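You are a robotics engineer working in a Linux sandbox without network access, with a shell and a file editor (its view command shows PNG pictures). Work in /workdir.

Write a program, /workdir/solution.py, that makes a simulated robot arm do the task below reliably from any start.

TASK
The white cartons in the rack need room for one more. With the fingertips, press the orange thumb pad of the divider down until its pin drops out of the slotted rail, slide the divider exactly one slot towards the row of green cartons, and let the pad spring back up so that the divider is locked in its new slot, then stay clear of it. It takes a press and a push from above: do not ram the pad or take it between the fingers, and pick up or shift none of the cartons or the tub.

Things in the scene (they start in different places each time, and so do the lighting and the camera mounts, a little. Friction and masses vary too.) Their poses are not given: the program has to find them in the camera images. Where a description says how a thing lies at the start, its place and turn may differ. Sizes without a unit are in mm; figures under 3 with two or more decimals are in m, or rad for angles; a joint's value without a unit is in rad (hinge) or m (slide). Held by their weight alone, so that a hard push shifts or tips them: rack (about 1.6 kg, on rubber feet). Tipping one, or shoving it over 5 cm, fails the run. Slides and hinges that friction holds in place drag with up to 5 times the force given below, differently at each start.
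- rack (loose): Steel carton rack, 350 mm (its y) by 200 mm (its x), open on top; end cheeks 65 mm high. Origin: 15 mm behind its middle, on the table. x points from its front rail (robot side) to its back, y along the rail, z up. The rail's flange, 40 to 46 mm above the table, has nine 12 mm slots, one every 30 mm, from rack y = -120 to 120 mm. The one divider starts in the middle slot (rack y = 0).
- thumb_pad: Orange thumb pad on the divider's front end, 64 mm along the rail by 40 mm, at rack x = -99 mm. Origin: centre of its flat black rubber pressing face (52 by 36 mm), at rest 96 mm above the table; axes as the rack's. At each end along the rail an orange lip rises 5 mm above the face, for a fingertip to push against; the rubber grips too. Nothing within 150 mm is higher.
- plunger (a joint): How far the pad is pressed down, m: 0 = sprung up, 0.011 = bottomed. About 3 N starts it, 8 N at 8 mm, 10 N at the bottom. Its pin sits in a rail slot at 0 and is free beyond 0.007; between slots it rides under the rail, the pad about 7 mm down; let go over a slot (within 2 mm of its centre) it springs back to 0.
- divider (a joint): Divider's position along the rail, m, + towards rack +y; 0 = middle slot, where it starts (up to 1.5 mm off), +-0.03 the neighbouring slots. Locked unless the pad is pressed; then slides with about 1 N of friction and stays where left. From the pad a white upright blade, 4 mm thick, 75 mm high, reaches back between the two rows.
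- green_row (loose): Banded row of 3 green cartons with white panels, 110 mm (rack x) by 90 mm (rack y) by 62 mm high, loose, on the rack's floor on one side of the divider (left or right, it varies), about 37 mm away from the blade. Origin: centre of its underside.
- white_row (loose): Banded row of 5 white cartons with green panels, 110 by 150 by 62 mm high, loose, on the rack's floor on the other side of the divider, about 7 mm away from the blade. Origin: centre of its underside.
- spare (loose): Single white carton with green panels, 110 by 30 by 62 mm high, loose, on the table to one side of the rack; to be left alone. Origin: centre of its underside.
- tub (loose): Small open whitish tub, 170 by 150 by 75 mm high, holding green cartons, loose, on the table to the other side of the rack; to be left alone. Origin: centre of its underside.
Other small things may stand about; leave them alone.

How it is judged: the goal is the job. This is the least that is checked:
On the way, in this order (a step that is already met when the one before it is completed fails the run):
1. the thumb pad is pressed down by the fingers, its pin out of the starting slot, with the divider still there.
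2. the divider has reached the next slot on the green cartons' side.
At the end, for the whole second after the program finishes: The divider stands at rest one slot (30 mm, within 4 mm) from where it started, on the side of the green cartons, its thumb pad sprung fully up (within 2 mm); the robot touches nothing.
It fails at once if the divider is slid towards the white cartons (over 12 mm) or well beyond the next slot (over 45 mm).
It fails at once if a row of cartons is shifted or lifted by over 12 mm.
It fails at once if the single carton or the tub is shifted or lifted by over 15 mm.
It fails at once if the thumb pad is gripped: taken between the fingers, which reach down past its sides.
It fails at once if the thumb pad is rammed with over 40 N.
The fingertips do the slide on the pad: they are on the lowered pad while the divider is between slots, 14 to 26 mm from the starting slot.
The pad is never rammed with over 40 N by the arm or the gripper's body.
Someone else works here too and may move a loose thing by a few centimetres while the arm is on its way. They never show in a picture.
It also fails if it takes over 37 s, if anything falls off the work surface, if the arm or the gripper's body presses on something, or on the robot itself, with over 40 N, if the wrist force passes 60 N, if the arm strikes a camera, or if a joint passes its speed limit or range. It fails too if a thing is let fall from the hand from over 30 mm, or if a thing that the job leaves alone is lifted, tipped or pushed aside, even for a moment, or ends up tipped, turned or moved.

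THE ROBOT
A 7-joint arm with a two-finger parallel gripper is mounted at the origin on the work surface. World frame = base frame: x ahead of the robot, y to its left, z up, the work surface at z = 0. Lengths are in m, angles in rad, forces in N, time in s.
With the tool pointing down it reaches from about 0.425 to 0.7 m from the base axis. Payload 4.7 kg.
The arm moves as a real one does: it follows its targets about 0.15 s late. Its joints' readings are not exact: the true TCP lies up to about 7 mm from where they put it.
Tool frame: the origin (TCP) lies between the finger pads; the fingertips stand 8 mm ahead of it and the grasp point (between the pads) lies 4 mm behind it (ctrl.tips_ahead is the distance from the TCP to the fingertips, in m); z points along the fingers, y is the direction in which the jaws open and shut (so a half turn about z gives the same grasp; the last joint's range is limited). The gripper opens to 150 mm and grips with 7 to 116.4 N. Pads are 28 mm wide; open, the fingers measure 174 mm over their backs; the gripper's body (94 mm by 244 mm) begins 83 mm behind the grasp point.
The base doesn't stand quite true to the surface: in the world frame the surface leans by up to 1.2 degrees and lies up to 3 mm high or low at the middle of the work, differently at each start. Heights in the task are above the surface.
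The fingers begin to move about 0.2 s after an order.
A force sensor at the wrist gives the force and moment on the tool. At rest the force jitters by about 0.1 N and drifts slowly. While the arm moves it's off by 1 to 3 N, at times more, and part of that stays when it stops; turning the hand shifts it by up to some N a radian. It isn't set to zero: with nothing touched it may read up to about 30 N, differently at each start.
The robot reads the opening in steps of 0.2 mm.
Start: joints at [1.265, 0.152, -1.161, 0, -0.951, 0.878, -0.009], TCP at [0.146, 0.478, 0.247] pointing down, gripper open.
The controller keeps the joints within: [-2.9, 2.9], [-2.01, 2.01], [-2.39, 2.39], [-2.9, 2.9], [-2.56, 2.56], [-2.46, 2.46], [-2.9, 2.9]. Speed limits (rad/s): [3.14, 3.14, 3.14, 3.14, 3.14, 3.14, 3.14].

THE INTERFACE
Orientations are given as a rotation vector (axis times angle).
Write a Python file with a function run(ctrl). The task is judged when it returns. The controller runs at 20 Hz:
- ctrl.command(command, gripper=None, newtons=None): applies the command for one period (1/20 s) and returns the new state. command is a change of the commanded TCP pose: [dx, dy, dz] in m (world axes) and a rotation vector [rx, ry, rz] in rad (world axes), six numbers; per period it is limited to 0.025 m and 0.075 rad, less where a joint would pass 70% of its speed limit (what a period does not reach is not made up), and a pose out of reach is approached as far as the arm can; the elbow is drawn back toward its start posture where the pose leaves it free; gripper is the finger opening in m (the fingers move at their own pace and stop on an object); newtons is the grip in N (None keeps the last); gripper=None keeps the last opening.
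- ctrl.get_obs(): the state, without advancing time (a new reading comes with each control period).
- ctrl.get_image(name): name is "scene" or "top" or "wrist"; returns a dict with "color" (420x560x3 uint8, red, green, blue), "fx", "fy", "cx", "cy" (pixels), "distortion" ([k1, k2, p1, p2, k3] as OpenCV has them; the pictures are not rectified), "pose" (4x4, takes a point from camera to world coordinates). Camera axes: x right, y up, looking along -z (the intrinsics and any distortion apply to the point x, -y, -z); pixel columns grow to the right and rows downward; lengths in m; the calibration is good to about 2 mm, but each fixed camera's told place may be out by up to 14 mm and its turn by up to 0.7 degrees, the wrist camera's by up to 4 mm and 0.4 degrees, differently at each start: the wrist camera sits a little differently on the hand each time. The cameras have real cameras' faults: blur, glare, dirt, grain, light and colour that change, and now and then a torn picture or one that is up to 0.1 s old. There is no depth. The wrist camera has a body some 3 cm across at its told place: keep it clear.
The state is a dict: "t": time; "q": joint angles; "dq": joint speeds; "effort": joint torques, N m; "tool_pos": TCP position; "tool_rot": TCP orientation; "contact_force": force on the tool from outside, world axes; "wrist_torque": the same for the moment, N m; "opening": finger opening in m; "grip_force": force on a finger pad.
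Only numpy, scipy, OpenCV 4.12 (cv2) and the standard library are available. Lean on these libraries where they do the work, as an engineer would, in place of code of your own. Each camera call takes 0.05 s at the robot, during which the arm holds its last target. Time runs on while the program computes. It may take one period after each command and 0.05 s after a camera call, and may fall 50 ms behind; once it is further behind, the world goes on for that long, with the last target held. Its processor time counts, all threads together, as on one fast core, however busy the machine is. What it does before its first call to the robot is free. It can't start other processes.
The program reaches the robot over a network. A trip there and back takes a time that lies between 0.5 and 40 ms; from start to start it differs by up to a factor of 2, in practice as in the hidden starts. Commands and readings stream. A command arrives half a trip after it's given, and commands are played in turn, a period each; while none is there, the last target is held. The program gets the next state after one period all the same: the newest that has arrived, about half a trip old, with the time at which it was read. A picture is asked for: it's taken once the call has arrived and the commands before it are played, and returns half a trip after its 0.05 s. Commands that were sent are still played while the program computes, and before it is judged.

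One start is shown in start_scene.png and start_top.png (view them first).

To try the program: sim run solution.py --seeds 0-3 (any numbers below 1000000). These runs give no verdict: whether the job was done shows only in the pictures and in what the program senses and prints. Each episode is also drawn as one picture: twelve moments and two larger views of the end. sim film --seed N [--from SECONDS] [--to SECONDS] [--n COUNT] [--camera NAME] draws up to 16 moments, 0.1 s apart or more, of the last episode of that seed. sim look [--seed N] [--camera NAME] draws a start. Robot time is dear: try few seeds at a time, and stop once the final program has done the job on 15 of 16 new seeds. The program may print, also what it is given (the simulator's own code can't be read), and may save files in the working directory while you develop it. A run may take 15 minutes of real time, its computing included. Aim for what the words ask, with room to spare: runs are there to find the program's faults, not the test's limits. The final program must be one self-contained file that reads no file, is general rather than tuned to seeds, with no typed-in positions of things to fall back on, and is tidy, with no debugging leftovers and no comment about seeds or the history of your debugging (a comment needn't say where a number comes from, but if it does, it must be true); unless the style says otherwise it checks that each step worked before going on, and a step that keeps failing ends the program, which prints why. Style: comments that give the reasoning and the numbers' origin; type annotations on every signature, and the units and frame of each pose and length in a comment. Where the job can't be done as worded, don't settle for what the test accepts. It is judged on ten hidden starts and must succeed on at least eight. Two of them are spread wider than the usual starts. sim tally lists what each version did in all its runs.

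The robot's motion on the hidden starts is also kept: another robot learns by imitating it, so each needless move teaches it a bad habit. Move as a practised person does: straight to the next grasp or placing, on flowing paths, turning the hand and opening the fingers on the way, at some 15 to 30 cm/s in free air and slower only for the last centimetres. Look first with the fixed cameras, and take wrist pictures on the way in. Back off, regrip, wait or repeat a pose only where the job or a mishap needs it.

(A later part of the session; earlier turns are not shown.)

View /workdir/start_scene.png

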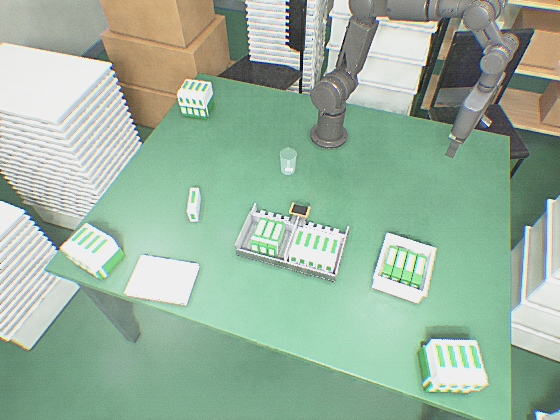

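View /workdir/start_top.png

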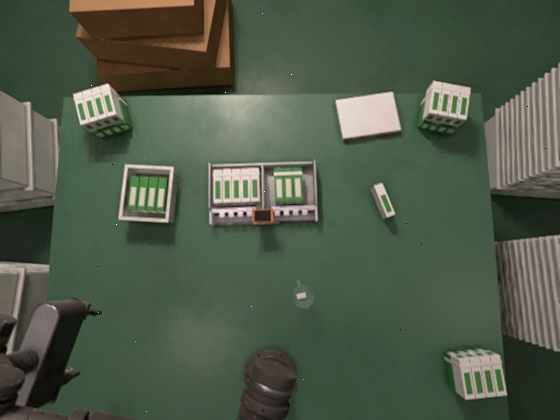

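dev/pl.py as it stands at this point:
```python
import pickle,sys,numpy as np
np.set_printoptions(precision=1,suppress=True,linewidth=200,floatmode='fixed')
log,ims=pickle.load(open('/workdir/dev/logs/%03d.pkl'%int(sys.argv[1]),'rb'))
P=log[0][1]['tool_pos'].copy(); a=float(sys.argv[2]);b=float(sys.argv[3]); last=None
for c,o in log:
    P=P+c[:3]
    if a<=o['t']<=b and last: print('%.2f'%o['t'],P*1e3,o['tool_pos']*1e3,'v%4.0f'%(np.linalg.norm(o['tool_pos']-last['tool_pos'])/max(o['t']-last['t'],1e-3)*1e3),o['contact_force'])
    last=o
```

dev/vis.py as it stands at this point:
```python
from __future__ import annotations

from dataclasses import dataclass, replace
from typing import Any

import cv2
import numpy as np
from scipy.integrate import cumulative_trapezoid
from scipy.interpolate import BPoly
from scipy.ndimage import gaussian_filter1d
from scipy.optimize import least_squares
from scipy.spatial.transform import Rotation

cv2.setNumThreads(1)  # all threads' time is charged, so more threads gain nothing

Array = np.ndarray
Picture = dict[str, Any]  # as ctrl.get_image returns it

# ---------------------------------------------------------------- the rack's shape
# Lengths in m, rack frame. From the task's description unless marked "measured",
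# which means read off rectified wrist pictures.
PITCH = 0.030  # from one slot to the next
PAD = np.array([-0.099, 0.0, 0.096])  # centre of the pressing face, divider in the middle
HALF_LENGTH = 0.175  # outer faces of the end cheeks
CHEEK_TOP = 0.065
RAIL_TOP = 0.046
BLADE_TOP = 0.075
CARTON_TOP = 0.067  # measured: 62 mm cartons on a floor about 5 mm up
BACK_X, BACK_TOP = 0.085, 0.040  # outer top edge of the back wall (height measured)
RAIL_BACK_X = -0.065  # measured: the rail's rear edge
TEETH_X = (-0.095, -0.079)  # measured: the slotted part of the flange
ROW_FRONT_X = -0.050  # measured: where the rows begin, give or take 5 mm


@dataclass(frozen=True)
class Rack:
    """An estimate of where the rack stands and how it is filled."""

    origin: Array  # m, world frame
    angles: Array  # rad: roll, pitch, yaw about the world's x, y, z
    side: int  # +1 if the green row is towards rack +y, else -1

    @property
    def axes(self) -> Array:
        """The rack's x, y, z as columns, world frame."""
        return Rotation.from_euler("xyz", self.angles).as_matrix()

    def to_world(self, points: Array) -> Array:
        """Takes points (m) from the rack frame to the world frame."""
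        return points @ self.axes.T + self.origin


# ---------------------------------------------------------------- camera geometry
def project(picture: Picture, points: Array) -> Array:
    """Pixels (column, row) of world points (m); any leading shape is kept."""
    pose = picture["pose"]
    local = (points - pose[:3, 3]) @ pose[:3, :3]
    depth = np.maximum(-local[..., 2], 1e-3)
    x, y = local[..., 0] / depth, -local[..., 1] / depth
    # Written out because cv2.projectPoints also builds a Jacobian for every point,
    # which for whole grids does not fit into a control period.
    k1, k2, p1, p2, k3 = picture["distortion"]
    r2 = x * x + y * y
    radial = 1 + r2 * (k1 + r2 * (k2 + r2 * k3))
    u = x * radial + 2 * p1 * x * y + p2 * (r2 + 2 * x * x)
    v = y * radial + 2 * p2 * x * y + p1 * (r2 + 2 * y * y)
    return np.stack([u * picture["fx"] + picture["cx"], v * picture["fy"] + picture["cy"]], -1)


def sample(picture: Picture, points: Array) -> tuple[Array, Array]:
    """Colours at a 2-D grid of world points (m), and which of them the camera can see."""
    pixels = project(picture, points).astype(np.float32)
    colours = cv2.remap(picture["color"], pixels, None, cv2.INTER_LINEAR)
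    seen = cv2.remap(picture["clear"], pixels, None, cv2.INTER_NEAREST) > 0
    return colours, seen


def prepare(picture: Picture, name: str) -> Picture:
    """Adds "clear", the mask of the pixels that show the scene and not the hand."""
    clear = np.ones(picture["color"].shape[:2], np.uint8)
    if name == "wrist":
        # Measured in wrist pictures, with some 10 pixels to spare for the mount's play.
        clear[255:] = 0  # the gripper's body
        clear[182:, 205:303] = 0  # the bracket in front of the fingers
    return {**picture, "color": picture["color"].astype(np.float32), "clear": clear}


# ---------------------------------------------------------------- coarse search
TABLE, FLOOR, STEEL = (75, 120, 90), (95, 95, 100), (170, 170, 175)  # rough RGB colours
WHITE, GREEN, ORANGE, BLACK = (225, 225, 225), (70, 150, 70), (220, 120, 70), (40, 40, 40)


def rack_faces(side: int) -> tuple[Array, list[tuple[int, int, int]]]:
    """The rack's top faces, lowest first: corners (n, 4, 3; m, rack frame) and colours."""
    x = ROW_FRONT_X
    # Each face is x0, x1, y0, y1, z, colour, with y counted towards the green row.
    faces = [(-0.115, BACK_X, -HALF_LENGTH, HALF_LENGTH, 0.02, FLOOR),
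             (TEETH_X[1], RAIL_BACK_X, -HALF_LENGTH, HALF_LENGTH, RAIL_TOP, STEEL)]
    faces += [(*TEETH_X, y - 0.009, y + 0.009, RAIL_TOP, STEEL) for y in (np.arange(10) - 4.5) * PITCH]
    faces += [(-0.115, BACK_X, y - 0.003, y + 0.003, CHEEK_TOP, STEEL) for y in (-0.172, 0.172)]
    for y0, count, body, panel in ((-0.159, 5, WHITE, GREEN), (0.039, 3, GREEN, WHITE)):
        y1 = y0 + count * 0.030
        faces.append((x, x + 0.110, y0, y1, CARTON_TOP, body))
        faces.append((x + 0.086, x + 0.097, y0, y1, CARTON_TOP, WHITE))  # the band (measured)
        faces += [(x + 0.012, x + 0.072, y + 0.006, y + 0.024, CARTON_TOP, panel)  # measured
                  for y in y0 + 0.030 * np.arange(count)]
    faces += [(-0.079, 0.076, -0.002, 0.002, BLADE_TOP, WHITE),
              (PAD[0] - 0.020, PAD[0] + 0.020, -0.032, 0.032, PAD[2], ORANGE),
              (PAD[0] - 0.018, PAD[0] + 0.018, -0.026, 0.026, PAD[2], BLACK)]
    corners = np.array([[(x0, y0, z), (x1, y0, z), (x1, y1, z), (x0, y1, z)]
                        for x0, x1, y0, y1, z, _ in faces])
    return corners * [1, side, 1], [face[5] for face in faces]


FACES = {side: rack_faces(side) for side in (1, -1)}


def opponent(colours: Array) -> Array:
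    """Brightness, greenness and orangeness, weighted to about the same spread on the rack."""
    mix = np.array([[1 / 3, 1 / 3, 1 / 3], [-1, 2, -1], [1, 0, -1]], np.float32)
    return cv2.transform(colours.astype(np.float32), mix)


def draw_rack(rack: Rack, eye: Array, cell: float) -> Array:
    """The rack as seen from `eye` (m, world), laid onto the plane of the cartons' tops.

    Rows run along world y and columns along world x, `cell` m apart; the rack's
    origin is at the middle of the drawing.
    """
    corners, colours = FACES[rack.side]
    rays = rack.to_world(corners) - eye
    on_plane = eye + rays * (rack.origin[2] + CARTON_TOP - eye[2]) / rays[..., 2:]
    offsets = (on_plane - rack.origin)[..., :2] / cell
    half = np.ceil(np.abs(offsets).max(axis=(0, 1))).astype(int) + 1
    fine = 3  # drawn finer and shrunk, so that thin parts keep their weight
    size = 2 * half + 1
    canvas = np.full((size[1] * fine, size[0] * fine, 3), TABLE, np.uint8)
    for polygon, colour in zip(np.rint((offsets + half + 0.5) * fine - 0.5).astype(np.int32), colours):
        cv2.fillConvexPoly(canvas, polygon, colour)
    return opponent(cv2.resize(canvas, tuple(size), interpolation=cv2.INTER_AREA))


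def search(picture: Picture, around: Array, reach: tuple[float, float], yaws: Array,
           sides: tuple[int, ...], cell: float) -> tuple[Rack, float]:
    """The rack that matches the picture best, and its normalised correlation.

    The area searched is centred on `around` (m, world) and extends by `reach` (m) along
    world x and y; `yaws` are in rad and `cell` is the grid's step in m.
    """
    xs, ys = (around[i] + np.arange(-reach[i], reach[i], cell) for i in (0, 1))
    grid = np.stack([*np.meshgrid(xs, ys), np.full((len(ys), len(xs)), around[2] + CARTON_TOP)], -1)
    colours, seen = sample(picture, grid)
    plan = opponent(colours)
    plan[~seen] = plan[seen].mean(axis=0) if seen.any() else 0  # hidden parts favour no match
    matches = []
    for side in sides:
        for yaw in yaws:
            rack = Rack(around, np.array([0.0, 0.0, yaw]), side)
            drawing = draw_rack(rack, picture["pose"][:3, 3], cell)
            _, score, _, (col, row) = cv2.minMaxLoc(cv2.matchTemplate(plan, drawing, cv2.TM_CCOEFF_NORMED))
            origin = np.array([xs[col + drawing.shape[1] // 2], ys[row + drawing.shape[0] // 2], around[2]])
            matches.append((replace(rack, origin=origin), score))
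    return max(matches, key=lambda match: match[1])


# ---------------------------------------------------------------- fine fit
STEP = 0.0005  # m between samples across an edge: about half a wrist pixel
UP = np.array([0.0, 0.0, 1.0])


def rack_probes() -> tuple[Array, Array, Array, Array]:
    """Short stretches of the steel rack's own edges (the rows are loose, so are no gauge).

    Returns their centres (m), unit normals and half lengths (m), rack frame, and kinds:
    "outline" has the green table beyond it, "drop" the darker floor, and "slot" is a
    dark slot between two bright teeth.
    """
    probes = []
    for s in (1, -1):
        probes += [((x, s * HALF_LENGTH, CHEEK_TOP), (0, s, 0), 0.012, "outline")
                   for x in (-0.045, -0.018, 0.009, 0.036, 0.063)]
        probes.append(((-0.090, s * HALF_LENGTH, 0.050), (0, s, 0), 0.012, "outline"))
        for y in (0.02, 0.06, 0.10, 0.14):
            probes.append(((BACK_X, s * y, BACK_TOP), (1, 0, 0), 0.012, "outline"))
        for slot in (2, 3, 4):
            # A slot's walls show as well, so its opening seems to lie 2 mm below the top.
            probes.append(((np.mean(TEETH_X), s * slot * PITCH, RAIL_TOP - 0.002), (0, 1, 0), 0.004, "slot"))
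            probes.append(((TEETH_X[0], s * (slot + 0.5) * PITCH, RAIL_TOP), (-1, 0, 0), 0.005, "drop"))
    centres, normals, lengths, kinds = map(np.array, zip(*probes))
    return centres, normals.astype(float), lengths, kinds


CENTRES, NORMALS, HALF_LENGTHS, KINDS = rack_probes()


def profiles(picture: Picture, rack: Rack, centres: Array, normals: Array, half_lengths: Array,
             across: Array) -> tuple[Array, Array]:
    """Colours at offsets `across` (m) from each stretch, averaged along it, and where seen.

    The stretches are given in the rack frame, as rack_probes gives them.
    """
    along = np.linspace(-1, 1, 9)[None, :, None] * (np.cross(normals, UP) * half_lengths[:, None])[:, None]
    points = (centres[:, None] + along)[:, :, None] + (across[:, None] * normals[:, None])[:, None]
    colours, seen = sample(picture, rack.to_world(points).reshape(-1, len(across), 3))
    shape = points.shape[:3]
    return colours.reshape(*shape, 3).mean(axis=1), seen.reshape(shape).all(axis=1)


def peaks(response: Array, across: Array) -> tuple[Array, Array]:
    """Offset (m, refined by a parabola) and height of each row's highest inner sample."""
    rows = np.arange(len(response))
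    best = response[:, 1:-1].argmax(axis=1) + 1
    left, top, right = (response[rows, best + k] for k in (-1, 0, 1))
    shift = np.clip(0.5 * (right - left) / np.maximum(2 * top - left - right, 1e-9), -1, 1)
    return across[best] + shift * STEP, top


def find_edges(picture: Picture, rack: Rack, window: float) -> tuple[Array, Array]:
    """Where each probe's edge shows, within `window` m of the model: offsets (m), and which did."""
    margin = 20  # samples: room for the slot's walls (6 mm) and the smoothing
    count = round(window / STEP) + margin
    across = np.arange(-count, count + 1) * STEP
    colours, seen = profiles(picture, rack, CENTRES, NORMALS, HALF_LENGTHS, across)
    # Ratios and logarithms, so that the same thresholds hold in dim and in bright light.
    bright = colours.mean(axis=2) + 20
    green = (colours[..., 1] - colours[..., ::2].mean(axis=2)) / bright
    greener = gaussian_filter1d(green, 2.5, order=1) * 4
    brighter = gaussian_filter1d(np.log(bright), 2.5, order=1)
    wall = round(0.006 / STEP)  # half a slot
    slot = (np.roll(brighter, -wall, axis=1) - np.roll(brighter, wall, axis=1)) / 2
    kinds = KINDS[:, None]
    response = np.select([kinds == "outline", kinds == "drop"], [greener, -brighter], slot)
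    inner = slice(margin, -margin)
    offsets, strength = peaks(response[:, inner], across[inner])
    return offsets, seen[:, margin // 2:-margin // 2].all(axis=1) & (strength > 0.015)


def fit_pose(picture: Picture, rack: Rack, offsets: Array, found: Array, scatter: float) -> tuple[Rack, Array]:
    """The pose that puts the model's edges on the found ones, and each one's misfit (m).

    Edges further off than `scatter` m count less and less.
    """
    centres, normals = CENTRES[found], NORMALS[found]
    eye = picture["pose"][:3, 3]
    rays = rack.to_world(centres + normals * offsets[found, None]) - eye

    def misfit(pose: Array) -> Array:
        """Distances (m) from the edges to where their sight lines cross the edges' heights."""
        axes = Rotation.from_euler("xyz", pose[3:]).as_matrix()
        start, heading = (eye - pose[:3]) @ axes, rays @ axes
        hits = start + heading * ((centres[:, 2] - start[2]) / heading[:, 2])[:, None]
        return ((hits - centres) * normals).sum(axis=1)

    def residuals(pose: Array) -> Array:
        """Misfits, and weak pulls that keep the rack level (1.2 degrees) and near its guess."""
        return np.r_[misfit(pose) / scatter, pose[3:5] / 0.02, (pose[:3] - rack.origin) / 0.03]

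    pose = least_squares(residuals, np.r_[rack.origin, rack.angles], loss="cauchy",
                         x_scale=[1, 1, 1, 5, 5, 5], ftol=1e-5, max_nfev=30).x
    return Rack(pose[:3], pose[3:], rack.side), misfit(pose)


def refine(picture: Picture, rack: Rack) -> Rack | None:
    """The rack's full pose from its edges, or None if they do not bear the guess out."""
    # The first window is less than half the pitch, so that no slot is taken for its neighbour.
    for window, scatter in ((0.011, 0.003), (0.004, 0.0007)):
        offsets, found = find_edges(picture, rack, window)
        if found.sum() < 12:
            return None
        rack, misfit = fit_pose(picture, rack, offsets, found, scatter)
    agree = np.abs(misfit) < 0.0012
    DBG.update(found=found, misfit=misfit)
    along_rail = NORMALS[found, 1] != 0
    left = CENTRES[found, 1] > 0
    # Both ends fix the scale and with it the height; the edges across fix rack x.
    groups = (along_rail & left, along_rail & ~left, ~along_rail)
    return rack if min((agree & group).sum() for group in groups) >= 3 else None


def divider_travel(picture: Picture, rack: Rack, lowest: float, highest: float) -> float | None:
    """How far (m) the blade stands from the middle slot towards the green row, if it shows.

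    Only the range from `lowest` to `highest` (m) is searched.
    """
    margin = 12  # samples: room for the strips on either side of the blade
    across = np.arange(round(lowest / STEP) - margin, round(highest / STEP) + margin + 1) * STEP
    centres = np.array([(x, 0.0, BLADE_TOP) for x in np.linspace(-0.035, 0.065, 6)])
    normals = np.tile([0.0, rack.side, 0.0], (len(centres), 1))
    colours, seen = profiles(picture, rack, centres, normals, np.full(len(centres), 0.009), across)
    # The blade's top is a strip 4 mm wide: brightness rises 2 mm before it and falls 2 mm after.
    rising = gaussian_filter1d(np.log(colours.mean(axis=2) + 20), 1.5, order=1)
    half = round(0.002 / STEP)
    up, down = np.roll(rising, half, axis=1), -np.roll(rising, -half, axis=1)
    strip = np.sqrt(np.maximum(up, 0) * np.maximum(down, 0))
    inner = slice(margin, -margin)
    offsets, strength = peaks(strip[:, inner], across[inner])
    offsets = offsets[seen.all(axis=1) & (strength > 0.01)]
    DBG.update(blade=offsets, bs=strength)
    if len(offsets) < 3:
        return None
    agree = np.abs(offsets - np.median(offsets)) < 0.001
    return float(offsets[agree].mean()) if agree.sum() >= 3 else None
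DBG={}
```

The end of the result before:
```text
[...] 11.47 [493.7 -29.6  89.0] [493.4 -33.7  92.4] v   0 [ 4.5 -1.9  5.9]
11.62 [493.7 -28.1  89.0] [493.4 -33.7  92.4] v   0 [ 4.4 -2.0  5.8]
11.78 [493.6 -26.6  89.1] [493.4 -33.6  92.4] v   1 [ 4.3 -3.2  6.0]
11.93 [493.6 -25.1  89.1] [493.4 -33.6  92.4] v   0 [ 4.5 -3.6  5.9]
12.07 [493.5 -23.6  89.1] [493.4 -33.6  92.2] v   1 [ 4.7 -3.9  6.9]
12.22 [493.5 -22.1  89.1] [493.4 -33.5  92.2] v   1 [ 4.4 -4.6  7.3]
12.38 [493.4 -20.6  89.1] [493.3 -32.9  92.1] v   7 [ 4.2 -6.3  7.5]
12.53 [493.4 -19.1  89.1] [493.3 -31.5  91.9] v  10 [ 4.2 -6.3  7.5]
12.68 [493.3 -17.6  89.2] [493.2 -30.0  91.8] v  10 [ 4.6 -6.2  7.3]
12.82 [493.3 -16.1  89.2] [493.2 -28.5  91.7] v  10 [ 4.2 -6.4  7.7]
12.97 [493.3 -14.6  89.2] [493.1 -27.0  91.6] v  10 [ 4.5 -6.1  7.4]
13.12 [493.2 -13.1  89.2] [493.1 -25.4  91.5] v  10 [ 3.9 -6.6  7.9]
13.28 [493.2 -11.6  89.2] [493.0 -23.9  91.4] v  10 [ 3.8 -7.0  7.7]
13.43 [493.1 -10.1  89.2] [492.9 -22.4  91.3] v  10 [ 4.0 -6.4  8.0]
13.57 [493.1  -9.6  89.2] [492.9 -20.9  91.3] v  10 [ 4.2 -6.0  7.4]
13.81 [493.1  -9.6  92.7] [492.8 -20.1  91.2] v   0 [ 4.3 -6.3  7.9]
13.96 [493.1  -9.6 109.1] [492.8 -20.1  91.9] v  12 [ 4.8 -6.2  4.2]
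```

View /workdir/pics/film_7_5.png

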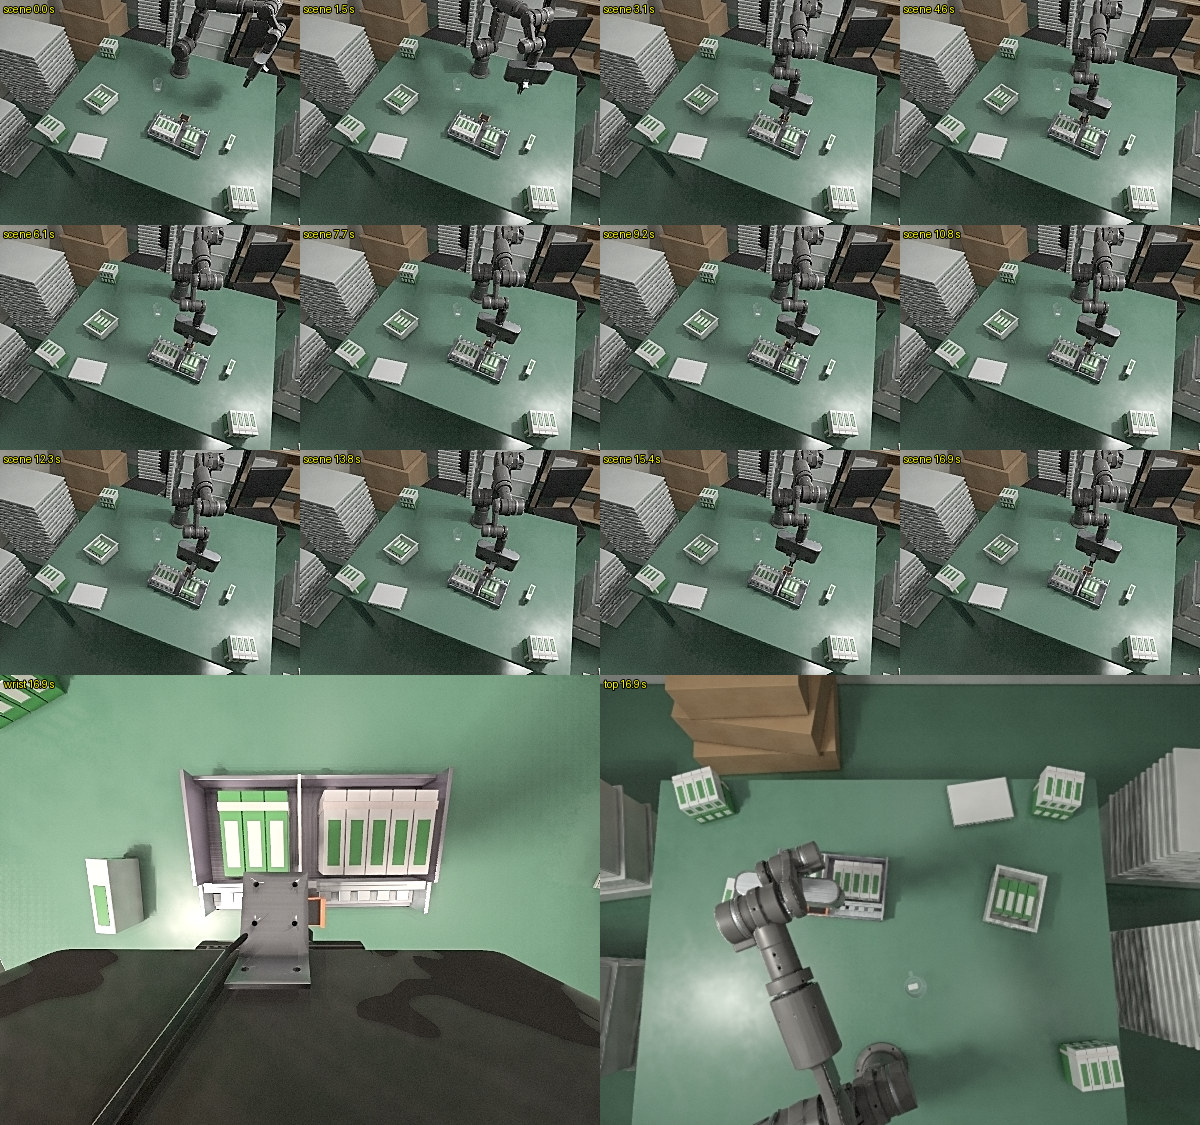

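```bash
cd /workdir/dev; cat > sheet.py <<'E'
import pickle,sys,cv2,numpy as np
rows=[]
for n in sys.argv[1:]:
    log,ims=pickle.load(open('/workdir/dev/logs/%03d.pkl'%int(n),'rb'))
    w=[i['color'][10:260,70:470] for i in ims if i['name']=='wrist']; w=[w[0],w[1],w[3],w[4]]
    rows.append(np.hstack(w))
cv2.imwrite('/workdir/dev/a.png',np.vstack(rows)[...,::-1])
E
python3 sheet.py 1 3 2 4; python3 pl.py 2 4.2 7.6; python3 pl.py 4 4.2 6.4
```

View /workdir/dev/a.png

```text
4.20 [611.9 -38.0  97.4] [620.0 -34.8 112.8] v  53 [-8.5 -4.6 -5.0]
4.25 [611.9 -38.0  95.9] [619.5 -34.7 110.7] v  44 [-7.9 -5.3 -4.9]
4.30 [611.9 -38.0  94.4] [619.2 -34.5 108.8] v  39 [-8.2 -4.9 -4.5]
4.35 [611.9 -38.0  92.9] [618.9 -34.4 106.9] v  37 [-7.7 -4.7 -4.7]
4.40 [611.9 -38.0  91.4] [618.7 -34.4 105.1] v  36 [-8.4 -4.6 -5.0]
4.45 [611.9 -38.0  89.9] [618.5 -34.3 103.4] v  34 [-7.7 -4.7 -5.1]
4.50 [611.9 -38.0  88.4] [618.4 -34.3 101.8] v  33 [-8.3 -4.8 -4.9]
4.55 [611.9 -38.0  86.9] [618.3 -34.3 100.2] v  32 [-7.7 -4.9 -4.3]
4.60 [611.9 -38.0  85.4] [618.2 -34.3  98.6] v  32 [-7.8 -5.0 -2.9]
4.65 [611.9 -38.0  83.9] [618.2 -34.3  97.6] v  19 [-8.7 -5.1 -0.5]
4.70 [611.9 -38.0  82.4] [618.2 -34.3  96.6] v  21 [-9.0 -5.7  0.1]
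4.75 [611.9 -38.0  80.9] [618.1 -34.3  95.2] v  29 [-8.9 -5.4  0.5]
4.80 [611.9 -38.0  79.5] [618.1 -34.3  93.8] v  27 [-9.5 -5.3  1.4]
4.85 [611.9 -38.0  78.6] [618.1 -34.3  92.6] v  25 [-9.7 -5.0  2.0]
4.90 [611.9 -38.0  78.1] [618.1 -34.3  91.3] v  26 [-9.6 -4.9  3.1]
4.95 [611.9 -38.0  77.6] [618.0 -34.3  90.1] v  23 [-10.3  -5.3   3.7]
5.09 [611.8 -37.4  77.6] [618.0 -34.3  88.3] v  13 [-10.2  -5.3   4.5]
5.14 [611.7 -36.2  77.6] [618.0 -34.3  88.0] v   5 [-10.5  -5.1   4.6]
5.19 [611.5 -34.5  77.6] [618.0 -34.3  87.9] v   2 [-10.7  -5.6   4.8]
5.24 [611.2 -32.1  77.6] [618.0 -34.2  87.8] v   3 [-10.4  -6.6   4.9]
5.29 [610.9 -29.6  77.6] [618.0 -34.2  87.6] v   5 [-10.3  -7.0   5.0]
5.34 [610.6 -27.1  77.5] [617.9 -34.2  87.3] v   6 [-10.0  -7.2   6.5]
5.39 [610.3 -24.6  77.5] [617.9 -33.7  87.2] v  10 [ -9.9 -10.1   8.2]
5.44 [610.0 -22.1  77.5] [617.6 -31.6  87.0] v  41 [-11.4  -8.8  12.3]
5.49 [609.7 -19.7  77.5] [617.3 -29.1  86.9] v  52 [-13.9  -8.2  15.8]
5.54 [609.4 -17.2  77.8] [616.9 -26.6  86.8] v  49 [-13.4  -8.2  18.0]
5.59 [609.1 -14.7  78.2] [616.6 -24.2  86.8] v  49 [-13.8  -8.7  18.0]
5.64 [608.8 -12.2  78.6] [616.3 -21.7  86.8] v  51 [-13.8  -8.1  17.0]
5.69 [608.5 -10.1  79.0] [616.0 -19.1  86.9] v  51 [-13.7  -9.1  15.8]
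5.74 [608.3  -8.5  79.3] [615.7 -16.6  86.9] v  51 [-13.1  -8.7  15.1]
5.79 [608.2  -7.3  79.7] [615.4 -14.1  86.9] v  50 [-13.3  -8.1  13.4]
5.84 [608.1  -6.3  80.1] [615.1 -11.8  86.9] v  45 [-13.9  -7.7  12.3]
5.89 [608.0  -5.5  80.5] [614.9 -10.0  87.0] v  38 [-13.5  -8.2  10.9]
5.94 [607.9  -5.0  80.9] [614.7  -8.5  87.0] v  31 [-13.1  -7.6   9.9]
5.99 [607.9  -4.6  80.9] [614.6  -7.3  87.1] v  24 [-12.4  -7.1   8.7]
6.04 [607.8  -4.3  80.9] [614.5  -6.3  87.1] v  19 [-12.0  -7.4   7.7]
6.09 [607.8  -4.3  80.9] [614.4  -5.6  87.1] v  14 [-11.7  -7.5   7.3]
6.14 [607.8  -4.3  80.9] [614.3  -5.1  87.1] v  11 [-11.9  -7.5   6.6]
6.19 [607.8  -4.3  80.9] [614.3  -4.7  87.1] v   7 [-12.0  -7.3   6.3]
6.24 [607.8  -4.3  80.9] [614.3  -4.6  87.1] v   3 [-11.9  -7.8   6.3]
6.38 [607.8  -4.3  81.6] [614.2  -4.5  87.1] v   1 [-11.7  -7.7   6.3]
6.42 [607.8  -4.3  83.1] [614.2  -4.5  87.1] v   0 [-11.7  -7.7   6.3]
6.47 [607.8  -4.3  84.6] [614.2  -4.5  87.1] v   0 [-11.4  -7.8   6.3]
6.53 [607.8  -4.3  86.1] [614.2  -4.5  87.1] v   1 [-10.8  -7.8   4.9]
6.58 [607.8  -4.3  87.6] [614.2  -4.5  87.4] v   5 [-10.2  -7.2   4.5]
6.62 [607.8  -4.3  89.1] [614.2  -4.5  87.9] v   9 [-10.2  -7.1   4.5]
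6.67 [607.8  -4.3  90.6] [614.2  -4.5  88.3] v   9 [-9.2 -7.3  4.2]
6.72 [607.8  -4.3  92.1] [614.1  -4.4  88.7] v   9 [-8.6 -7.5  3.2]
6.78 [607.8  -4.3  93.6] [614.1  -4.4  89.6] v  18 [-8.1 -7.3  2.5]
6.83 [607.8  -4.3  95.1] [614.2  -4.4  91.0] v  27 [-7.7 -7.0  2.9]
6.88 [607.8  -4.3  96.6] [614.2  -4.4  92.3] v  27 [-7.8 -7.1  1.8]
6.92 [607.8  -4.3  98.1] [614.2  -4.4  93.6] v  25 [-7.2 -7.3  1.4]
6.97 [607.8  -4.3  99.6] [614.3  -4.4  94.9] v  25 [-7.5 -6.9  0.6]
7.03 [607.8  -4.3 101.1] [614.3  -4.4  96.1] v  25 [-7.4 -7.1 -1.1]
7.08 [607.8  -4.3 102.6] [614.3  -4.4  97.3] v  24 [-7.2 -6.9 -1.4]
7.12 [607.8  -4.3 104.1] [614.4  -4.3  98.5] v  24 [-6.9 -7.2 -4.4]
7.17 [607.8  -4.3 105.6] [613.4  -2.2  99.2] v  48 [-7.4 -7.6 -5.5]
7.22 [607.8  -4.3 107.1] [611.3  -0.2 100.2] v  61 [-8.7 -8.0 -7.3]
7.28 [607.8  -4.3 108.6] [611.1   1.2 102.8] v  59 [-8.5 -8.1 -6.3]
7.33 [607.8  -4.3 110.1] [612.3   2.1 106.4] v  77 [-7.8 -8.1 -4.6]
7.46 [607.8  -4.3 109.5] [613.7   2.6 114.1] v  60 [-8.0 -5.1 -4.3]
7.51 [607.8  -4.3 108.9] [614.0   2.5 115.7] v  32 [-8.2 -5.0 -4.6]
7.56 [607.8  -4.3 108.3] [614.1   2.4 116.5] v  15 [-8.1 -4.9 -4.4]
4.24 [582.0  23.8  96.7] [589.4  28.2 110.6] v  38 [-6.7  5.3  1.8]
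4.29 [582.0  23.8  95.2] [589.1  28.2 108.8] v  37 [-6.9  5.0  2.1]
4.34 [582.0  23.8  93.7] [588.9  28.2 107.0] v  35 [-7.2  5.7  2.5]
4.39 [582.0  23.8  92.2] [588.7  28.2 105.4] v  34 [-7.2  5.3  2.0]
4.44 [582.0  23.8  90.7] [588.6  28.2 103.7] v  33 [-6.9  4.9  2.5]
4.49 [582.0  23.8  89.2] [588.5  28.2 102.1] v  32 [-6.6  4.9  2.5]
4.54 [582.0  23.8  87.7] [588.5  28.2 100.6] v  30 [-7.5  5.2  5.0]
4.59 [582.0  23.8  86.2] [588.5  28.1  99.7] v  18 [-8.6  5.5  6.8]
4.64 [582.0  23.8  84.7] [588.4  28.1  98.5] v  24 [-8.5  6.0  7.0]
4.69 [582.0  23.8  83.3] [588.4  28.1  97.1] v  29 [-9.1  5.6  7.2]
4.74 [582.0  23.8  82.5] [588.4  28.1  95.8] v  26 [-8.7  5.6  8.5]
4.79 [582.0  23.8  82.0] [588.3  28.1  94.5] v  25 [-8.7  5.0  9.1]
4.84 [582.0  23.8  81.5] [588.3  28.1  93.4] v  23 [-8.6  5.0  9.9]
4.97 [582.1  24.3  81.5] [588.3  28.1  91.7] v  13 [-9.2  5.6 10.8]
5.03 [582.3  25.5  81.4] [588.2  28.1  91.4] v   5 [-9.2  5.3 11.0]
5.08 [582.7  27.3  81.4] [588.3  28.1  91.4] v   2 [-9.4  5.1 11.0]
5.12 [583.1  29.7  81.4] [588.3  28.1  91.2] v   3 [-9.5  5.5 11.5]
5.17 [583.5  32.1  81.4] [588.2  28.1  90.8] v   8 [-9.5  4.1 11.6]
5.22 [584.0  34.6  81.4] [588.2  28.2  90.2] v  11 [-9.9  3.1 11.7]
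5.28 [584.4  37.0  81.3] [588.2  28.3  89.6] v  13 [-10.0   3.6  12.1]
5.33 [584.9  39.5  81.3] [588.3  28.7  89.3] v  10 [-11.2  -0.6  16.5]
5.38 [585.3  42.0  81.3] [588.6  30.8  89.1] v  43 [-11.2   0.9  22.4]
5.42 [585.8  44.4  81.7] [589.1  33.5  89.1] v  54 [-11.7   3.0  22.4]
5.47 [586.2  46.9  82.0] [589.5  36.0  89.1] v  50 [-11.5   3.1  21.4]
5.53 [586.7  49.3  82.4] [589.9  38.4  89.1] v  49 [-11.6   3.0  20.7]
5.58 [587.1  51.8  82.8] [590.4  40.9  89.1] v  50 [-11.6   2.9  19.5]
5.62 [587.4  53.7  83.2] [590.8  43.3  89.1] v  50 [-10.4   2.4  17.5]
5.67 [587.7  55.2  83.5] [591.3  45.8  89.1] v  50 [-10.2   2.8  16.6]
5.72 [587.9  56.4  83.5] [591.7  48.1  89.1] v  47 [-9.6  2.4 15.3]
5.78 [588.1  57.3  83.5] [592.1  50.1  89.1] v  41 [-8.4  1.7 13.2]
5.83 [588.2  58.1  83.5] [592.4  51.8  89.1] v  33 [-8.8  1.8 13.3]
5.88 [588.3  58.6  83.5] [592.6  53.1  89.1] v  27 [-8.8  1.8 12.8]
5.92 [588.4  59.1  83.5] [592.8  54.1  89.1] v  21 [-9.1  1.6 12.8]
5.97 [588.5  59.4  83.5] [592.9  55.0  89.1] v  17 [-9.6  1.8 12.6]
6.03 [588.5  59.7  83.5] [593.1  55.6  89.1] v  13 [-9.2  1.8 13.1]
6.08 [588.5  59.7  83.5] [593.1  56.2  89.1] v  10 [-9.2  2.0 13.1]
6.12 [588.5  59.7  83.5] [593.2  56.6  89.1] v   8 [-9.1  1.7 13.2]
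6.17 [588.5  59.7  83.5] [593.3  56.8  89.1] v   5 [-9.5  2.1 13.0]
6.22 [588.5  59.7  83.5] [593.3  56.9  89.1] v   2 [-9.3  1.6 13.0]
6.36 [588.5  59.7  84.2] [593.3  57.0  89.1] v   0 [-9.5  1.7 12.9]
```

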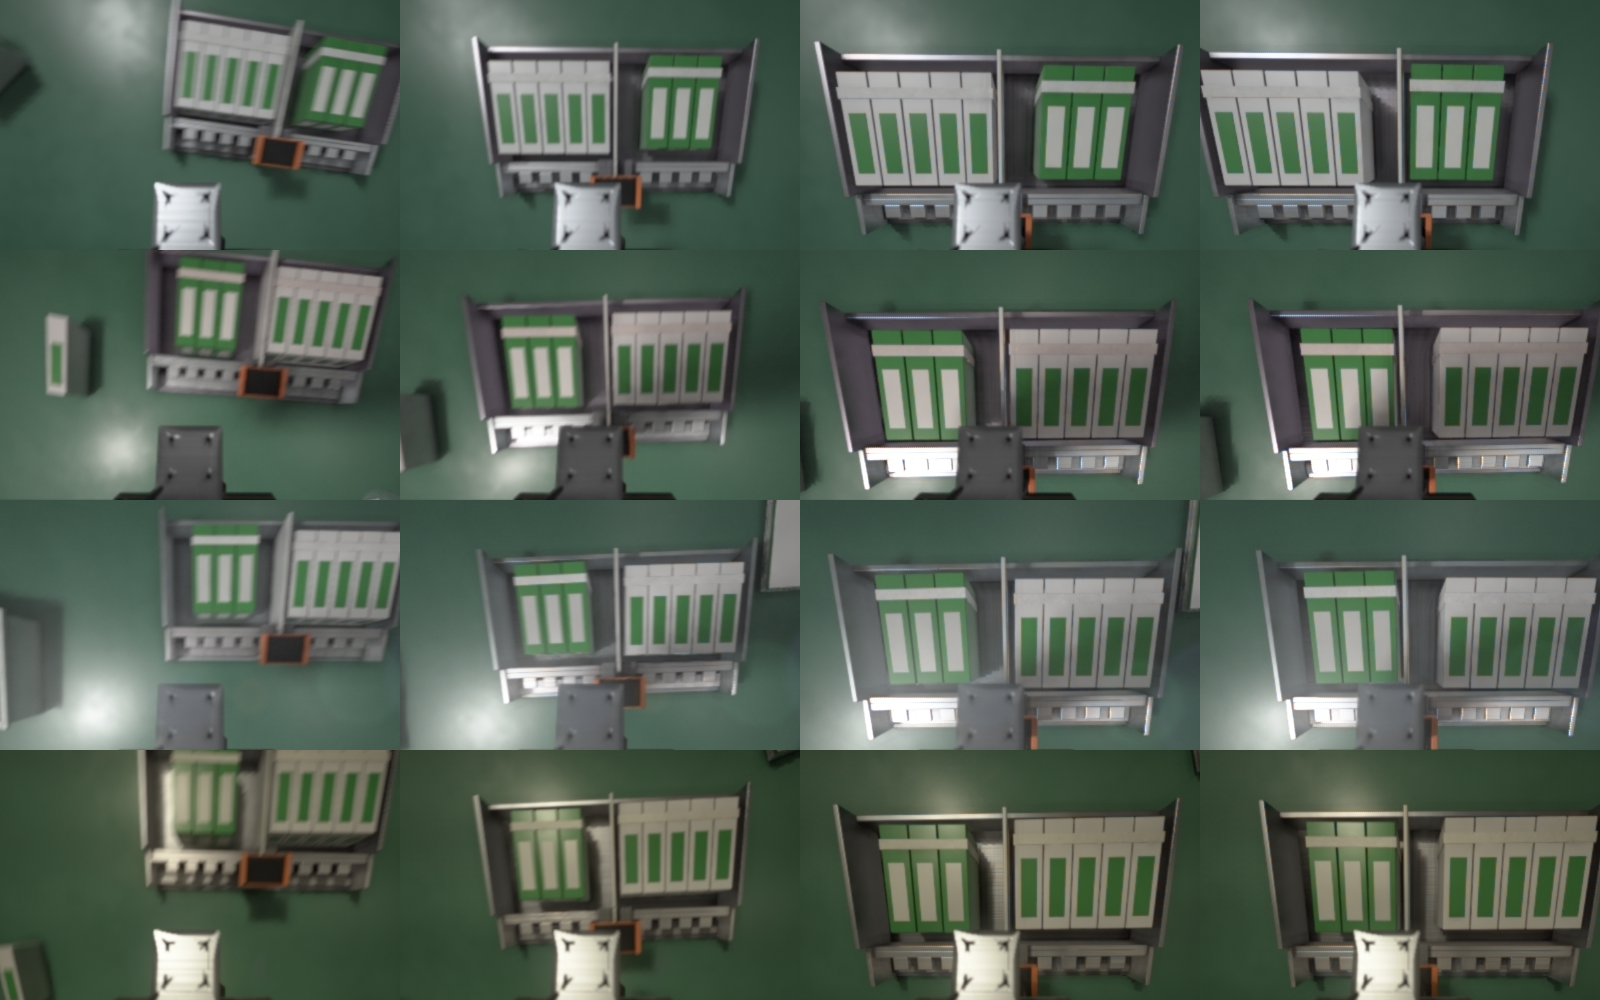

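```bash
cd /workdir/dev; cp vis.py vis0.py; python3 - <<'E'
s=open('vis.py').read()
a=s.index('def rack_probes'); b=s.index('def profiles')
s=s[:a]+'''@dataclass(frozen=True)
class Probes:
    """Short straight stretches of the model that are sought in a picture, one per row."""

    centres: Array  # m, rack frame
    normals: Array  # horizontal unit vectors, rack frame
    half_lengths: Array  # m
    kinds: Array  # what to look for: see find_edges

    @classmethod
    def of(cls, stretches: list[tuple]) -> Probes:
        """From a list of (centre, normal, half length, kind)."""
        return cls(*map(np.array, zip(*stretches)))


def rack_probes(side: int) -> Probes:
    """The steel edges, which place the rack, and the cartons' panels, which show its tilt."""
    stretches = []
    for s in (1, -1):
        stretches += [((x, s * HALF_LENGTH, CHEEK_TOP), (0, s, 0), 0.012, "outline")
                      for x in (-0.045, -0.018, 0.009, 0.036, 0.063)]
        stretches.append(((-0.090, s * HALF_LENGTH, LOW_CHEEK_TOP), (0, s, 0), 0.012, "outline"))
        stretches += [((BACK_X, s * y, BACK_TOP), (1, 0, 0), 0.012, "outline") for y in (0.02, 0.06, 0.10, 0.14)]
        for y in s * PITCH * np.array([2, 3, 4]):
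            # A slot's walls show as well, so its opening seems to lie 2 mm below the top.
            stretches.append(((np.mean(TEETH_X), y, RAIL_TOP - 0.002), (0, 1, 0), 0.004, "slot"))
            stretches.append(((TEETH_X[0], y + s * PITCH / 2, RAIL_TOP), (-1, 0, 0), 0.005, "drop"))
    for kind, (y0, count) in (("green panel", WHITE_ROW), ("white panel", GREEN_ROW)):
        stretches += [((ROW_FRONT_X + x, side * (y0 + (i + 0.5) * CARTON), CARTON_TOP), (0, 1, 0), 0.008, kind)
                      for i in range(count) for x in (0.028, 0.056)]
    return Probes.of(stretches)


PROBES = {side: rack_probes(side) for side in (1, -1)}


def profiles(picture: Picture, rack: Rack, probes: Probes, across: Array) -> tuple[Array, Array]:
    """Colours at offsets `across` (m) from each probe, averaged along it, and where they are seen."""
    halves = np.cross(probes.normals, UP) * probes.half_lengths[:, None]
    lines = probes.centres[:, None] + np.linspace(-1, 1, 7)[:, None] * halves[:, None]
    points = lines[:, :, None] + (across[:, None] * probes.normals[:, None])[:, None]
    colours, seen = sample(picture, rack.to_world(points).reshape(-1, len(across), 3))
    return colours.reshape(points.shape).mean(axis=1), seen.reshape(points.shape[:3]).all(axis=1)


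'''+s[s.index('def peaks'):]
a=s.index('def find_edges'); b=s.index('def divider_travel')
s=s[:a]+'''def stripe(slope: Array, width: float) -> Array:
    """Response to a bright stripe `width` m wide: the slope must be up before it and down after."""
    half = round(width / 2 / STEP)
    return np.sqrt(np.maximum(np.roll(slope, half, axis=1), 0) * np.maximum(-np.roll(slope, -half, axis=1), 0))


def find_edges(picture: Picture, rack: Rack, window: float) -> tuple[Array, Array]:
    """Where each probe shows, within `window` m of the model: offsets (m), and which did."""
    probes = PROBES[rack.side]
    margin = 24  # samples: room for half a panel and the smoothing
    count = round(window / STEP) + margin
    across = np.arange(-count, count + 1) * STEP
    colours, seen = profiles(picture, rack, probes, across)
    # Ratios and logarithms, so that the same threshold holds in dim and in bright light.
    bright = colours.mean(axis=2) + 20
    green = (colours[..., 1] - colours[..., ::2].mean(axis=2)) / bright
    brighter = gaussian_filter1d(np.log(bright), 2.5, order=1)
    responses = {"outline": 4 * gaussian_filter1d(green, 2.5, order=1),  # steel, then green table
                 "drop": -brighter,  # a tooth's top, then the darker floor
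                 "slot": stripe(-brighter, 0.012),
                 "green panel": stripe(-brighter, PANEL),
                 "white panel": stripe(brighter, PANEL)}
    response = np.select([probes.kinds[:, None] == kind for kind in responses], list(responses.values()))
    offsets, strength = peaks(response[:, margin:-margin], across[margin:-margin])
    reach = np.where(np.char.endswith(probes.kinds, "panel"), 0.011, 0.007)
    in_view = (seen | (np.abs(across - offsets[:, None]) > reach[:, None])).all(axis=1)
    return offsets, in_view & (strength > 0.015)


def fit_pose(picture: Picture, rack: Rack, offsets: Array, found: Array, scatter: float) -> tuple[Rack, Array]:
    """The pose that puts the probes where they were found, and each found one's misfit (m).

    Probes further off than `scatter` m count less and less.
    """
    probes = PROBES[rack.side]
    centres, normals, kinds = probes.centres[found], probes.normals[found], probes.kinds[found]
    eye = picture["pose"][:3, 3]
    rays = rack.to_world(centres + normals * offsets[found, None]) - eye
    # The rows are loose: what a shift or turn of a row explains is taken out of the misfit.
    # What is left is the panels' spacing, which is sharp enough to weigh four times as much.
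    rows = np.stack([kinds == "green panel", kinds == "white panel"], axis=1)
    loose = np.hstack([rows, rows * centres[:, :1]])
    unexplained = np.eye(len(kinds)) - loose @ np.linalg.pinv(loose)
    weights = np.where(rows.any(axis=1), 4, 1) / scatter

    def misfit(pose: Array) -> Array:
        """Distances (m) from the probes to where their sight lines cross the probes' heights."""
        axes = Rotation.from_euler("xyz", pose[3:]).as_matrix()
        start, heading = (eye - pose[:3]) @ axes, rays @ axes
        hits = start + heading * ((centres[:, 2] - start[2]) / heading[:, 2])[:, None]
        return unexplained @ ((hits - centres) * normals).sum(axis=1)

    def residuals(pose: Array) -> Array:
        """Misfits, and weak pulls that keep the rack level (1.2 degrees) and near its guess."""
        return np.r_[misfit(pose) * weights, pose[3:5] / 0.02, (pose[:3] - rack.origin) / 0.03]

    pose = least_squares(residuals, np.r_[rack.origin, rack.angles], loss="cauchy",
                         x_scale=[1, 1, 1, 5, 5, 5], ftol=1e-4, max_nfev=15).x
    return Rack(pose[:3], pose[3:], rack.side), misfit(pose)


def refine(picture: Picture, rack: Rack) -> Rack | None:
    """The rack's full pose from its edges, or None if they do not bear the guess out."""
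    # The first window is less than half the pitch, so that no slot is taken for its neighbour.
    for window, scatter in ((0.011, 0.003), (0.005, 0.0007)):
        offsets, found = find_edges(picture, rack, window)
        if found.sum() < 16:
            return None
        rack, misfit = fit_pose(picture, rack, offsets, found, scatter)
    DBG.update(found=found, misfit=misfit)
    probes = PROBES[rack.side]
    steel = ~np.char.endswith(probes.kinds[found], "panel") & (np.abs(misfit) < 0.0015)
    along_rail, left = probes.normals[found, 1] != 0, probes.centres[found, 1] > 0
    # Both ends must agree, which rules out a fit one slot off; the edges across fix rack x.
    groups = (along_rail & left, along_rail & ~left, ~along_rail)
    return rack if min((steel & group).sum() for group in groups) >= 3 else None


'''+s[b:]
a=s.index('    centres = np.array([(x, 0.0, BLADE_TOP)'); b=s.index('    inner = slice(margin, -margin)\n    offsets, strength = peaks(strip')
s=s[:a]+'''    colours, seen = profiles(picture, rack, Probes.of([((x, 0, BLADE_TOP), (0, rack.side, 0), 0.009, "blade")
                                                       for x in np.linspace(-0.035, 0.065, 6)]), across)
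    strip = stripe(gaussian_filter1d(np.log(colours.mean(axis=2) + 20), 1.5, order=1), 0.004)
'''+s[b:]
s=s.replace("ROW_FRONT_X = -0.050","LOW_CHEEK_TOP = 0.050\nCARTON = 0.030\nPANEL = 0.018\nWHITE_ROW, GREEN_ROW = (-0.159, 5), (0.039, 3)\nROW_FRONT_X = -0.050").replace("clear[182:, 205:303]","clear[177:, 210:303]")
open('vis.py','w').write(s)
E
cat > t6.py <<'E'
import vis,vis0,pickle,sys,time,numpy as np
from vis import *
np.set_printoptions(precision=1,suppress=True,linewidth=220,floatmode='fixed',sign=' ')
M={1:[],-1:[]}
for n in sys.argv[1:]:
    log,ims=pickle.load(open('/workdir/dev/logs/%03d.pkl'%int(n),'rb'))
    r,_=search(prepare(ims[0],'top'),np.array([.62,0,0]),(.36,.6),np.radians(np.arange(-36,37,6)),(1,-1),.006); print('log',n,r.side)
    for im in ims:
        if im['name']!='wrist':continue
        p=prepare(im,'wrist');c,s=search(p,r.origin,(.21,.27),r.angles[2]+np.radians([-10,-5,0,5,10]),(1,-1),.005)
        t=time.time();f=refine(p,c);t=time.time()-t;f0=vis0.refine(p,c)
        if not f: print('none');continue
        r=f; m=np.full(len(DBG['found']),np.nan);m[DBG['found']]=DBG['misfit']*1e3;M[r.side].append(m)
        tr=divider_travel(p,f,-.005,.04) or np.nan; t0=(f0 and vis0.divider_travel(p,f0,-.005,.04)) or np.nan
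        hand=(im['obs']['tool_pos']-f.origin)@f.axes[:,1]*f.side
        print('%9s'%im['tag'],f.origin*1e3,np.degrees(f.angles),'old roll %5.1f'%(np.degrees(f0.angles[0]) if f0 else np.nan),'trav %5.1f old %5.1f  -hand %5.1f'%(tr*1e3,t0*1e3,(tr-hand)*1e3),DBG['blade']*1e3,'%.0fms'%(t*1e3))
for k in M:
    if M[k]:
        m=np.nanmedian(M[k],0);print(m[:16],m[16:32],m[32:]*10,sep='\n')
E
python3 t6.py 1 3 2 4 2>/dev/null
```

```text
log 1 -1
          [586.2  15.4  -0.7] [-0.5 -0.0  1.4] old roll  -0.4 trav  -0.7 old  -0.6  -hand  76.8 [-0.8 -0.7 -0.7] 18ms
          [588.6  15.8  -1.8] [ 0.4  0.3  1.7] old roll   0.9 trav  -1.4 old  -2.1  -hand   9.8 [-1.4 -1.5 -1.4 -1.4 -1.4 -1.3] 17ms
          [587.6  16.2  -1.5] [ 0.5 -0.3  1.9] old roll   0.7 trav  -1.5 old  -1.9  -hand  -2.6 [-1.4 -1.4 -1.3 -1.6 -1.9] 17ms
  pressed [587.6  16.2  -1.8] [ 0.5 -0.2  1.9] old roll   0.6 trav  -1.6 old  -1.9  -hand  -3.2 [-1.4 -1.5 -1.6 -1.8 -1.8] 15ms
     slid [588.0  16.3  -1.6] [ 0.5 -0.2  1.9] old roll   0.6 trav  29.4 old  29.1  -hand  -3.6 [ 29.4  29.5  29.5  29.3  29.4] 15ms
 released [588.3  16.2  -1.1] [ 0.5 -0.4  1.9] old roll   0.6 trav  29.4 old  29.2  -hand  -8.3 [ 29.5  29.4  29.5  29.4  29.4] 16ms
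    wall1 [587.8  16.2  -1.4] [ 0.5 -0.3  1.9] old roll   0.4 trav  33.5 old  33.6  -hand -12.8 [ 33.6  33.5  33.6  33.3  33.3] 16ms
   wall-1 [587.7  16.2  -1.4] [ 0.5 -0.4  1.9] old roll   0.5 trav  20.4 old  20.2  -hand -12.2 [ 20.4  20.3  20.3  20.3  20.3] 15ms
      end [587.6  16.3  -1.4] [ 0.5 -0.2  1.9] old roll   0.7 trav  20.3 old  19.9  -hand   2.1 [ 20.4  20.4  20.4  20.2  20.0] 15ms
log 3 1
          [590.1 153.8  -2.0] [ 0.7  0.7 -6.3] old roll   0.0 trav   1.3 old   0.5  -hand -61.4 [ 1.4  1.3  1.3  1.4  1.3 -0.4] 17ms
          [589.9 156.0  -1.8] [ 0.7  0.8 -5.8] old roll  -0.3 trav  -1.0 old  -2.8  -hand  -2.6 [-0.7 -0.9 -0.9 -1.0 -1.1 -1.4] 16ms
          [588.8 157.0  -1.6] [ 0.8  1.1 -5.6] old roll   0.3 trav  -0.7 old  -1.7  -hand  -2.9 [-0.9 -0.7 -0.7 -0.5 -0.4] 19ms
  pressed [588.7 157.1  -1.7] [ 0.8  1.1 -5.6] old roll   0.4 trav  -0.9 old  -1.6  -hand  -0.8 [-1.6 -0.9 -0.6 -0.7 -0.6] 16ms
     slid [588.5 157.0  -1.6] [ 0.8  1.0 -5.7] old roll   0.6 trav  30.0 old  29.7  -hand  -1.1 [ 29.5  29.9  30.2  30.1  30.3] 18ms
 released [588.5 157.5  -1.0] [ 0.8  1.1 -5.6] old roll   0.7 trav  30.8 old  30.6  -hand -19.5 [ 31.0  30.7  30.8  30.8  30.9] 16ms
    wall1 [588.3 157.0  -1.5] [ 0.8  0.9 -5.7] old roll   0.7 trav  36.6 old  36.3  -hand -15.0 [ 36.3  36.6  36.5  36.6  36.7] 17ms
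   wall-1 [588.5 157.0  -1.6] [ 0.8  1.0 -5.7] old roll   0.7 trav  24.1 old  23.9  -hand -14.1 [ 24.0  24.1  24.2  24.2  24.1] 17ms
      end [588.7 157.1  -1.2] [ 0.8  1.1 -5.8] old roll   0.4 trav  23.4 old  22.7  -hand -12.5 [ 23.3  23.4  23.4  23.5  23.5] 15ms
log 2 1
          [708.9 -28.6  -4.4] [ 0.1  1.6  6.7] old roll  -1.0 trav   2.4 old   1.8  -hand -94.9 [ 3.0  2.6  2.3  2.2  2.0  1.1] 20ms
          [708.3 -28.3  -5.6] [-0.3  0.6  6.8] old roll  -1.1 trav   1.1 old  -0.7  -hand -12.3 [ 1.3  1.3  1.1  1.0  1.0  0.7] 17ms
          [708.6 -27.5  -5.5] [-0.2  1.0  7.0] old roll  -0.6 trav   1.2 old   0.5  -hand  -1.6 [ 1.2  1.2  1.2  1.1  1.1] 16ms
  pressed [707.9 -27.5  -5.5] [-0.2  1.1  7.0] old roll  -0.6 trav   1.2 old   0.3  -hand  -2.6 [ 1.2  1.1  1.3  1.2  1.1] 16ms
     slid [707.8 -27.7  -5.4] [-0.3  1.0  6.9] old roll  -0.6 trav  30.9 old  31.0  -hand  -2.8 [ 30.8  30.8  30.9  31.0  31.1] 17ms
 released [708.6 -27.5  -5.0] [-0.3  0.8  6.9] old roll  -1.0 trav  31.2 old  31.1  -hand  -9.6 [ 31.1  31.1  31.2  31.2  31.2] 17ms
    wall1 [707.6 -28.2  -4.7] [-0.2  0.3  6.9] old roll  -0.3 trav  38.2 old  38.0  -hand  -6.8 [ 38.2  38.2  38.2  38.2  38.3] 15ms
   wall-1 [707.8 -27.6  -5.4] [-0.3  1.0  7.0] old roll  -0.8 trav  24.3 old  24.3  -hand  -6.6 [ 24.4  24.3  24.2  24.2  24.3] 20ms
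      end [708.6 -27.2  -5.2] [-0.2  1.0  6.9] old roll  -0.6 trav  24.4 old  23.7  -hand   7.9 [ 24.4  24.3  24.5  24.4  24.4] 19ms
log 4 1
          [677.5   4.8  -0.2] [  0.0   0.9 -10.8] old roll  -2.4 trav   2.7 old  -1.4  -hand -66.5 [ 2.7  2.8  2.9  2.8  2.5] 15ms
          [677.7   5.9  -3.5] [ -0.8   1.7 -10.5] old roll  -0.7 trav   0.4 old   0.6  -hand  -9.3 [ 0.7  0.7  0.1 -0.1] 15ms
          [677.4   6.6  -4.0] [ -1.0   1.7 -10.3] old roll  -0.6 trav   0.4 old   1.3  -hand  -3.1 [  0.2  34.0  32.2   0.3   0.6] 16ms
  pressed [677.1   6.8  -4.1] [ -1.0   1.6 -10.3] old roll  -0.7 trav   0.4 old   1.2  -hand  -3.0 [  0.4   0.3  31.0   0.4   0.6] 16ms
     slid [677.0   6.8  -3.9] [ -1.0   1.5 -10.3] old roll  -0.4 trav  29.6 old  31.2  -hand  -3.2 [ 29.6  29.7  29.6  29.5  29.6] 16ms
 released [677.5   6.7  -3.4] [ -1.0   1.4 -10.2] old roll  -0.3 trav  29.6 old  31.1  -hand -12.2 [ 29.7  29.6  29.6  29.5  29.6] 16ms
    wall1 [677.1   6.7  -3.8] [ -1.0   1.5 -10.3] old roll  -0.4 trav  36.1 old  37.6  -hand -10.9 [ 36.1  36.1  36.2  36.0  36.2] 17ms
   wall-1 [677.0   6.7  -3.9] [ -1.0   1.5 -10.3] old roll  -0.3 trav  23.4 old  25.1  -hand  -9.6 [ 23.5  23.4  23.3  23.3  23.5] 15ms
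      end [677.2   6.5  -3.9] [ -1.0   1.5 -10.2] old roll  -0.4 trav  22.9 old  24.0  -hand   5.2 [ 23.0  23.0  22.8  22.7  22.8] 15ms
[ 0.1  0.1 -0.1 -0.2 -0.1  0.5  0.1 -0.0 -0.0 -0.2  1.0  0.6  0.3  4.4  0.2  4.1]
[-0.3 -0.2 -0.1  0.1  0.1  0.2  0.0  0.1  0.1  0.0  0.0  1.4 -0.1  3.4 -0.1  2.2]
[ 0.2 -0.0 -0.2 -0.3  0.1  0.1  0.1  0.1 -0.2  0.1  0.2 -0.3 -0.2  0.2  0.0  0.2]
[-0.4 -0.2  0.2  0.5  0.8 -0.2 -0.0  0.1  0.3  0.3  0.2 -0.1  0.3 -0.2  0.4  0.6]
[ 0.1  0.2  0.2  0.0 -0.4  0.6 -0.1 -0.4 -0.3 -0.1 -0.1 -0.4  0.0 -0.0 -0.1 -0.4]
[-0.7 -0.2  0.1  0.3 -0.1 -0.1  0.4  0.3  0.2 -0.1 -0.5 -0.5  0.1 -0.1  0.4  0.5]
```

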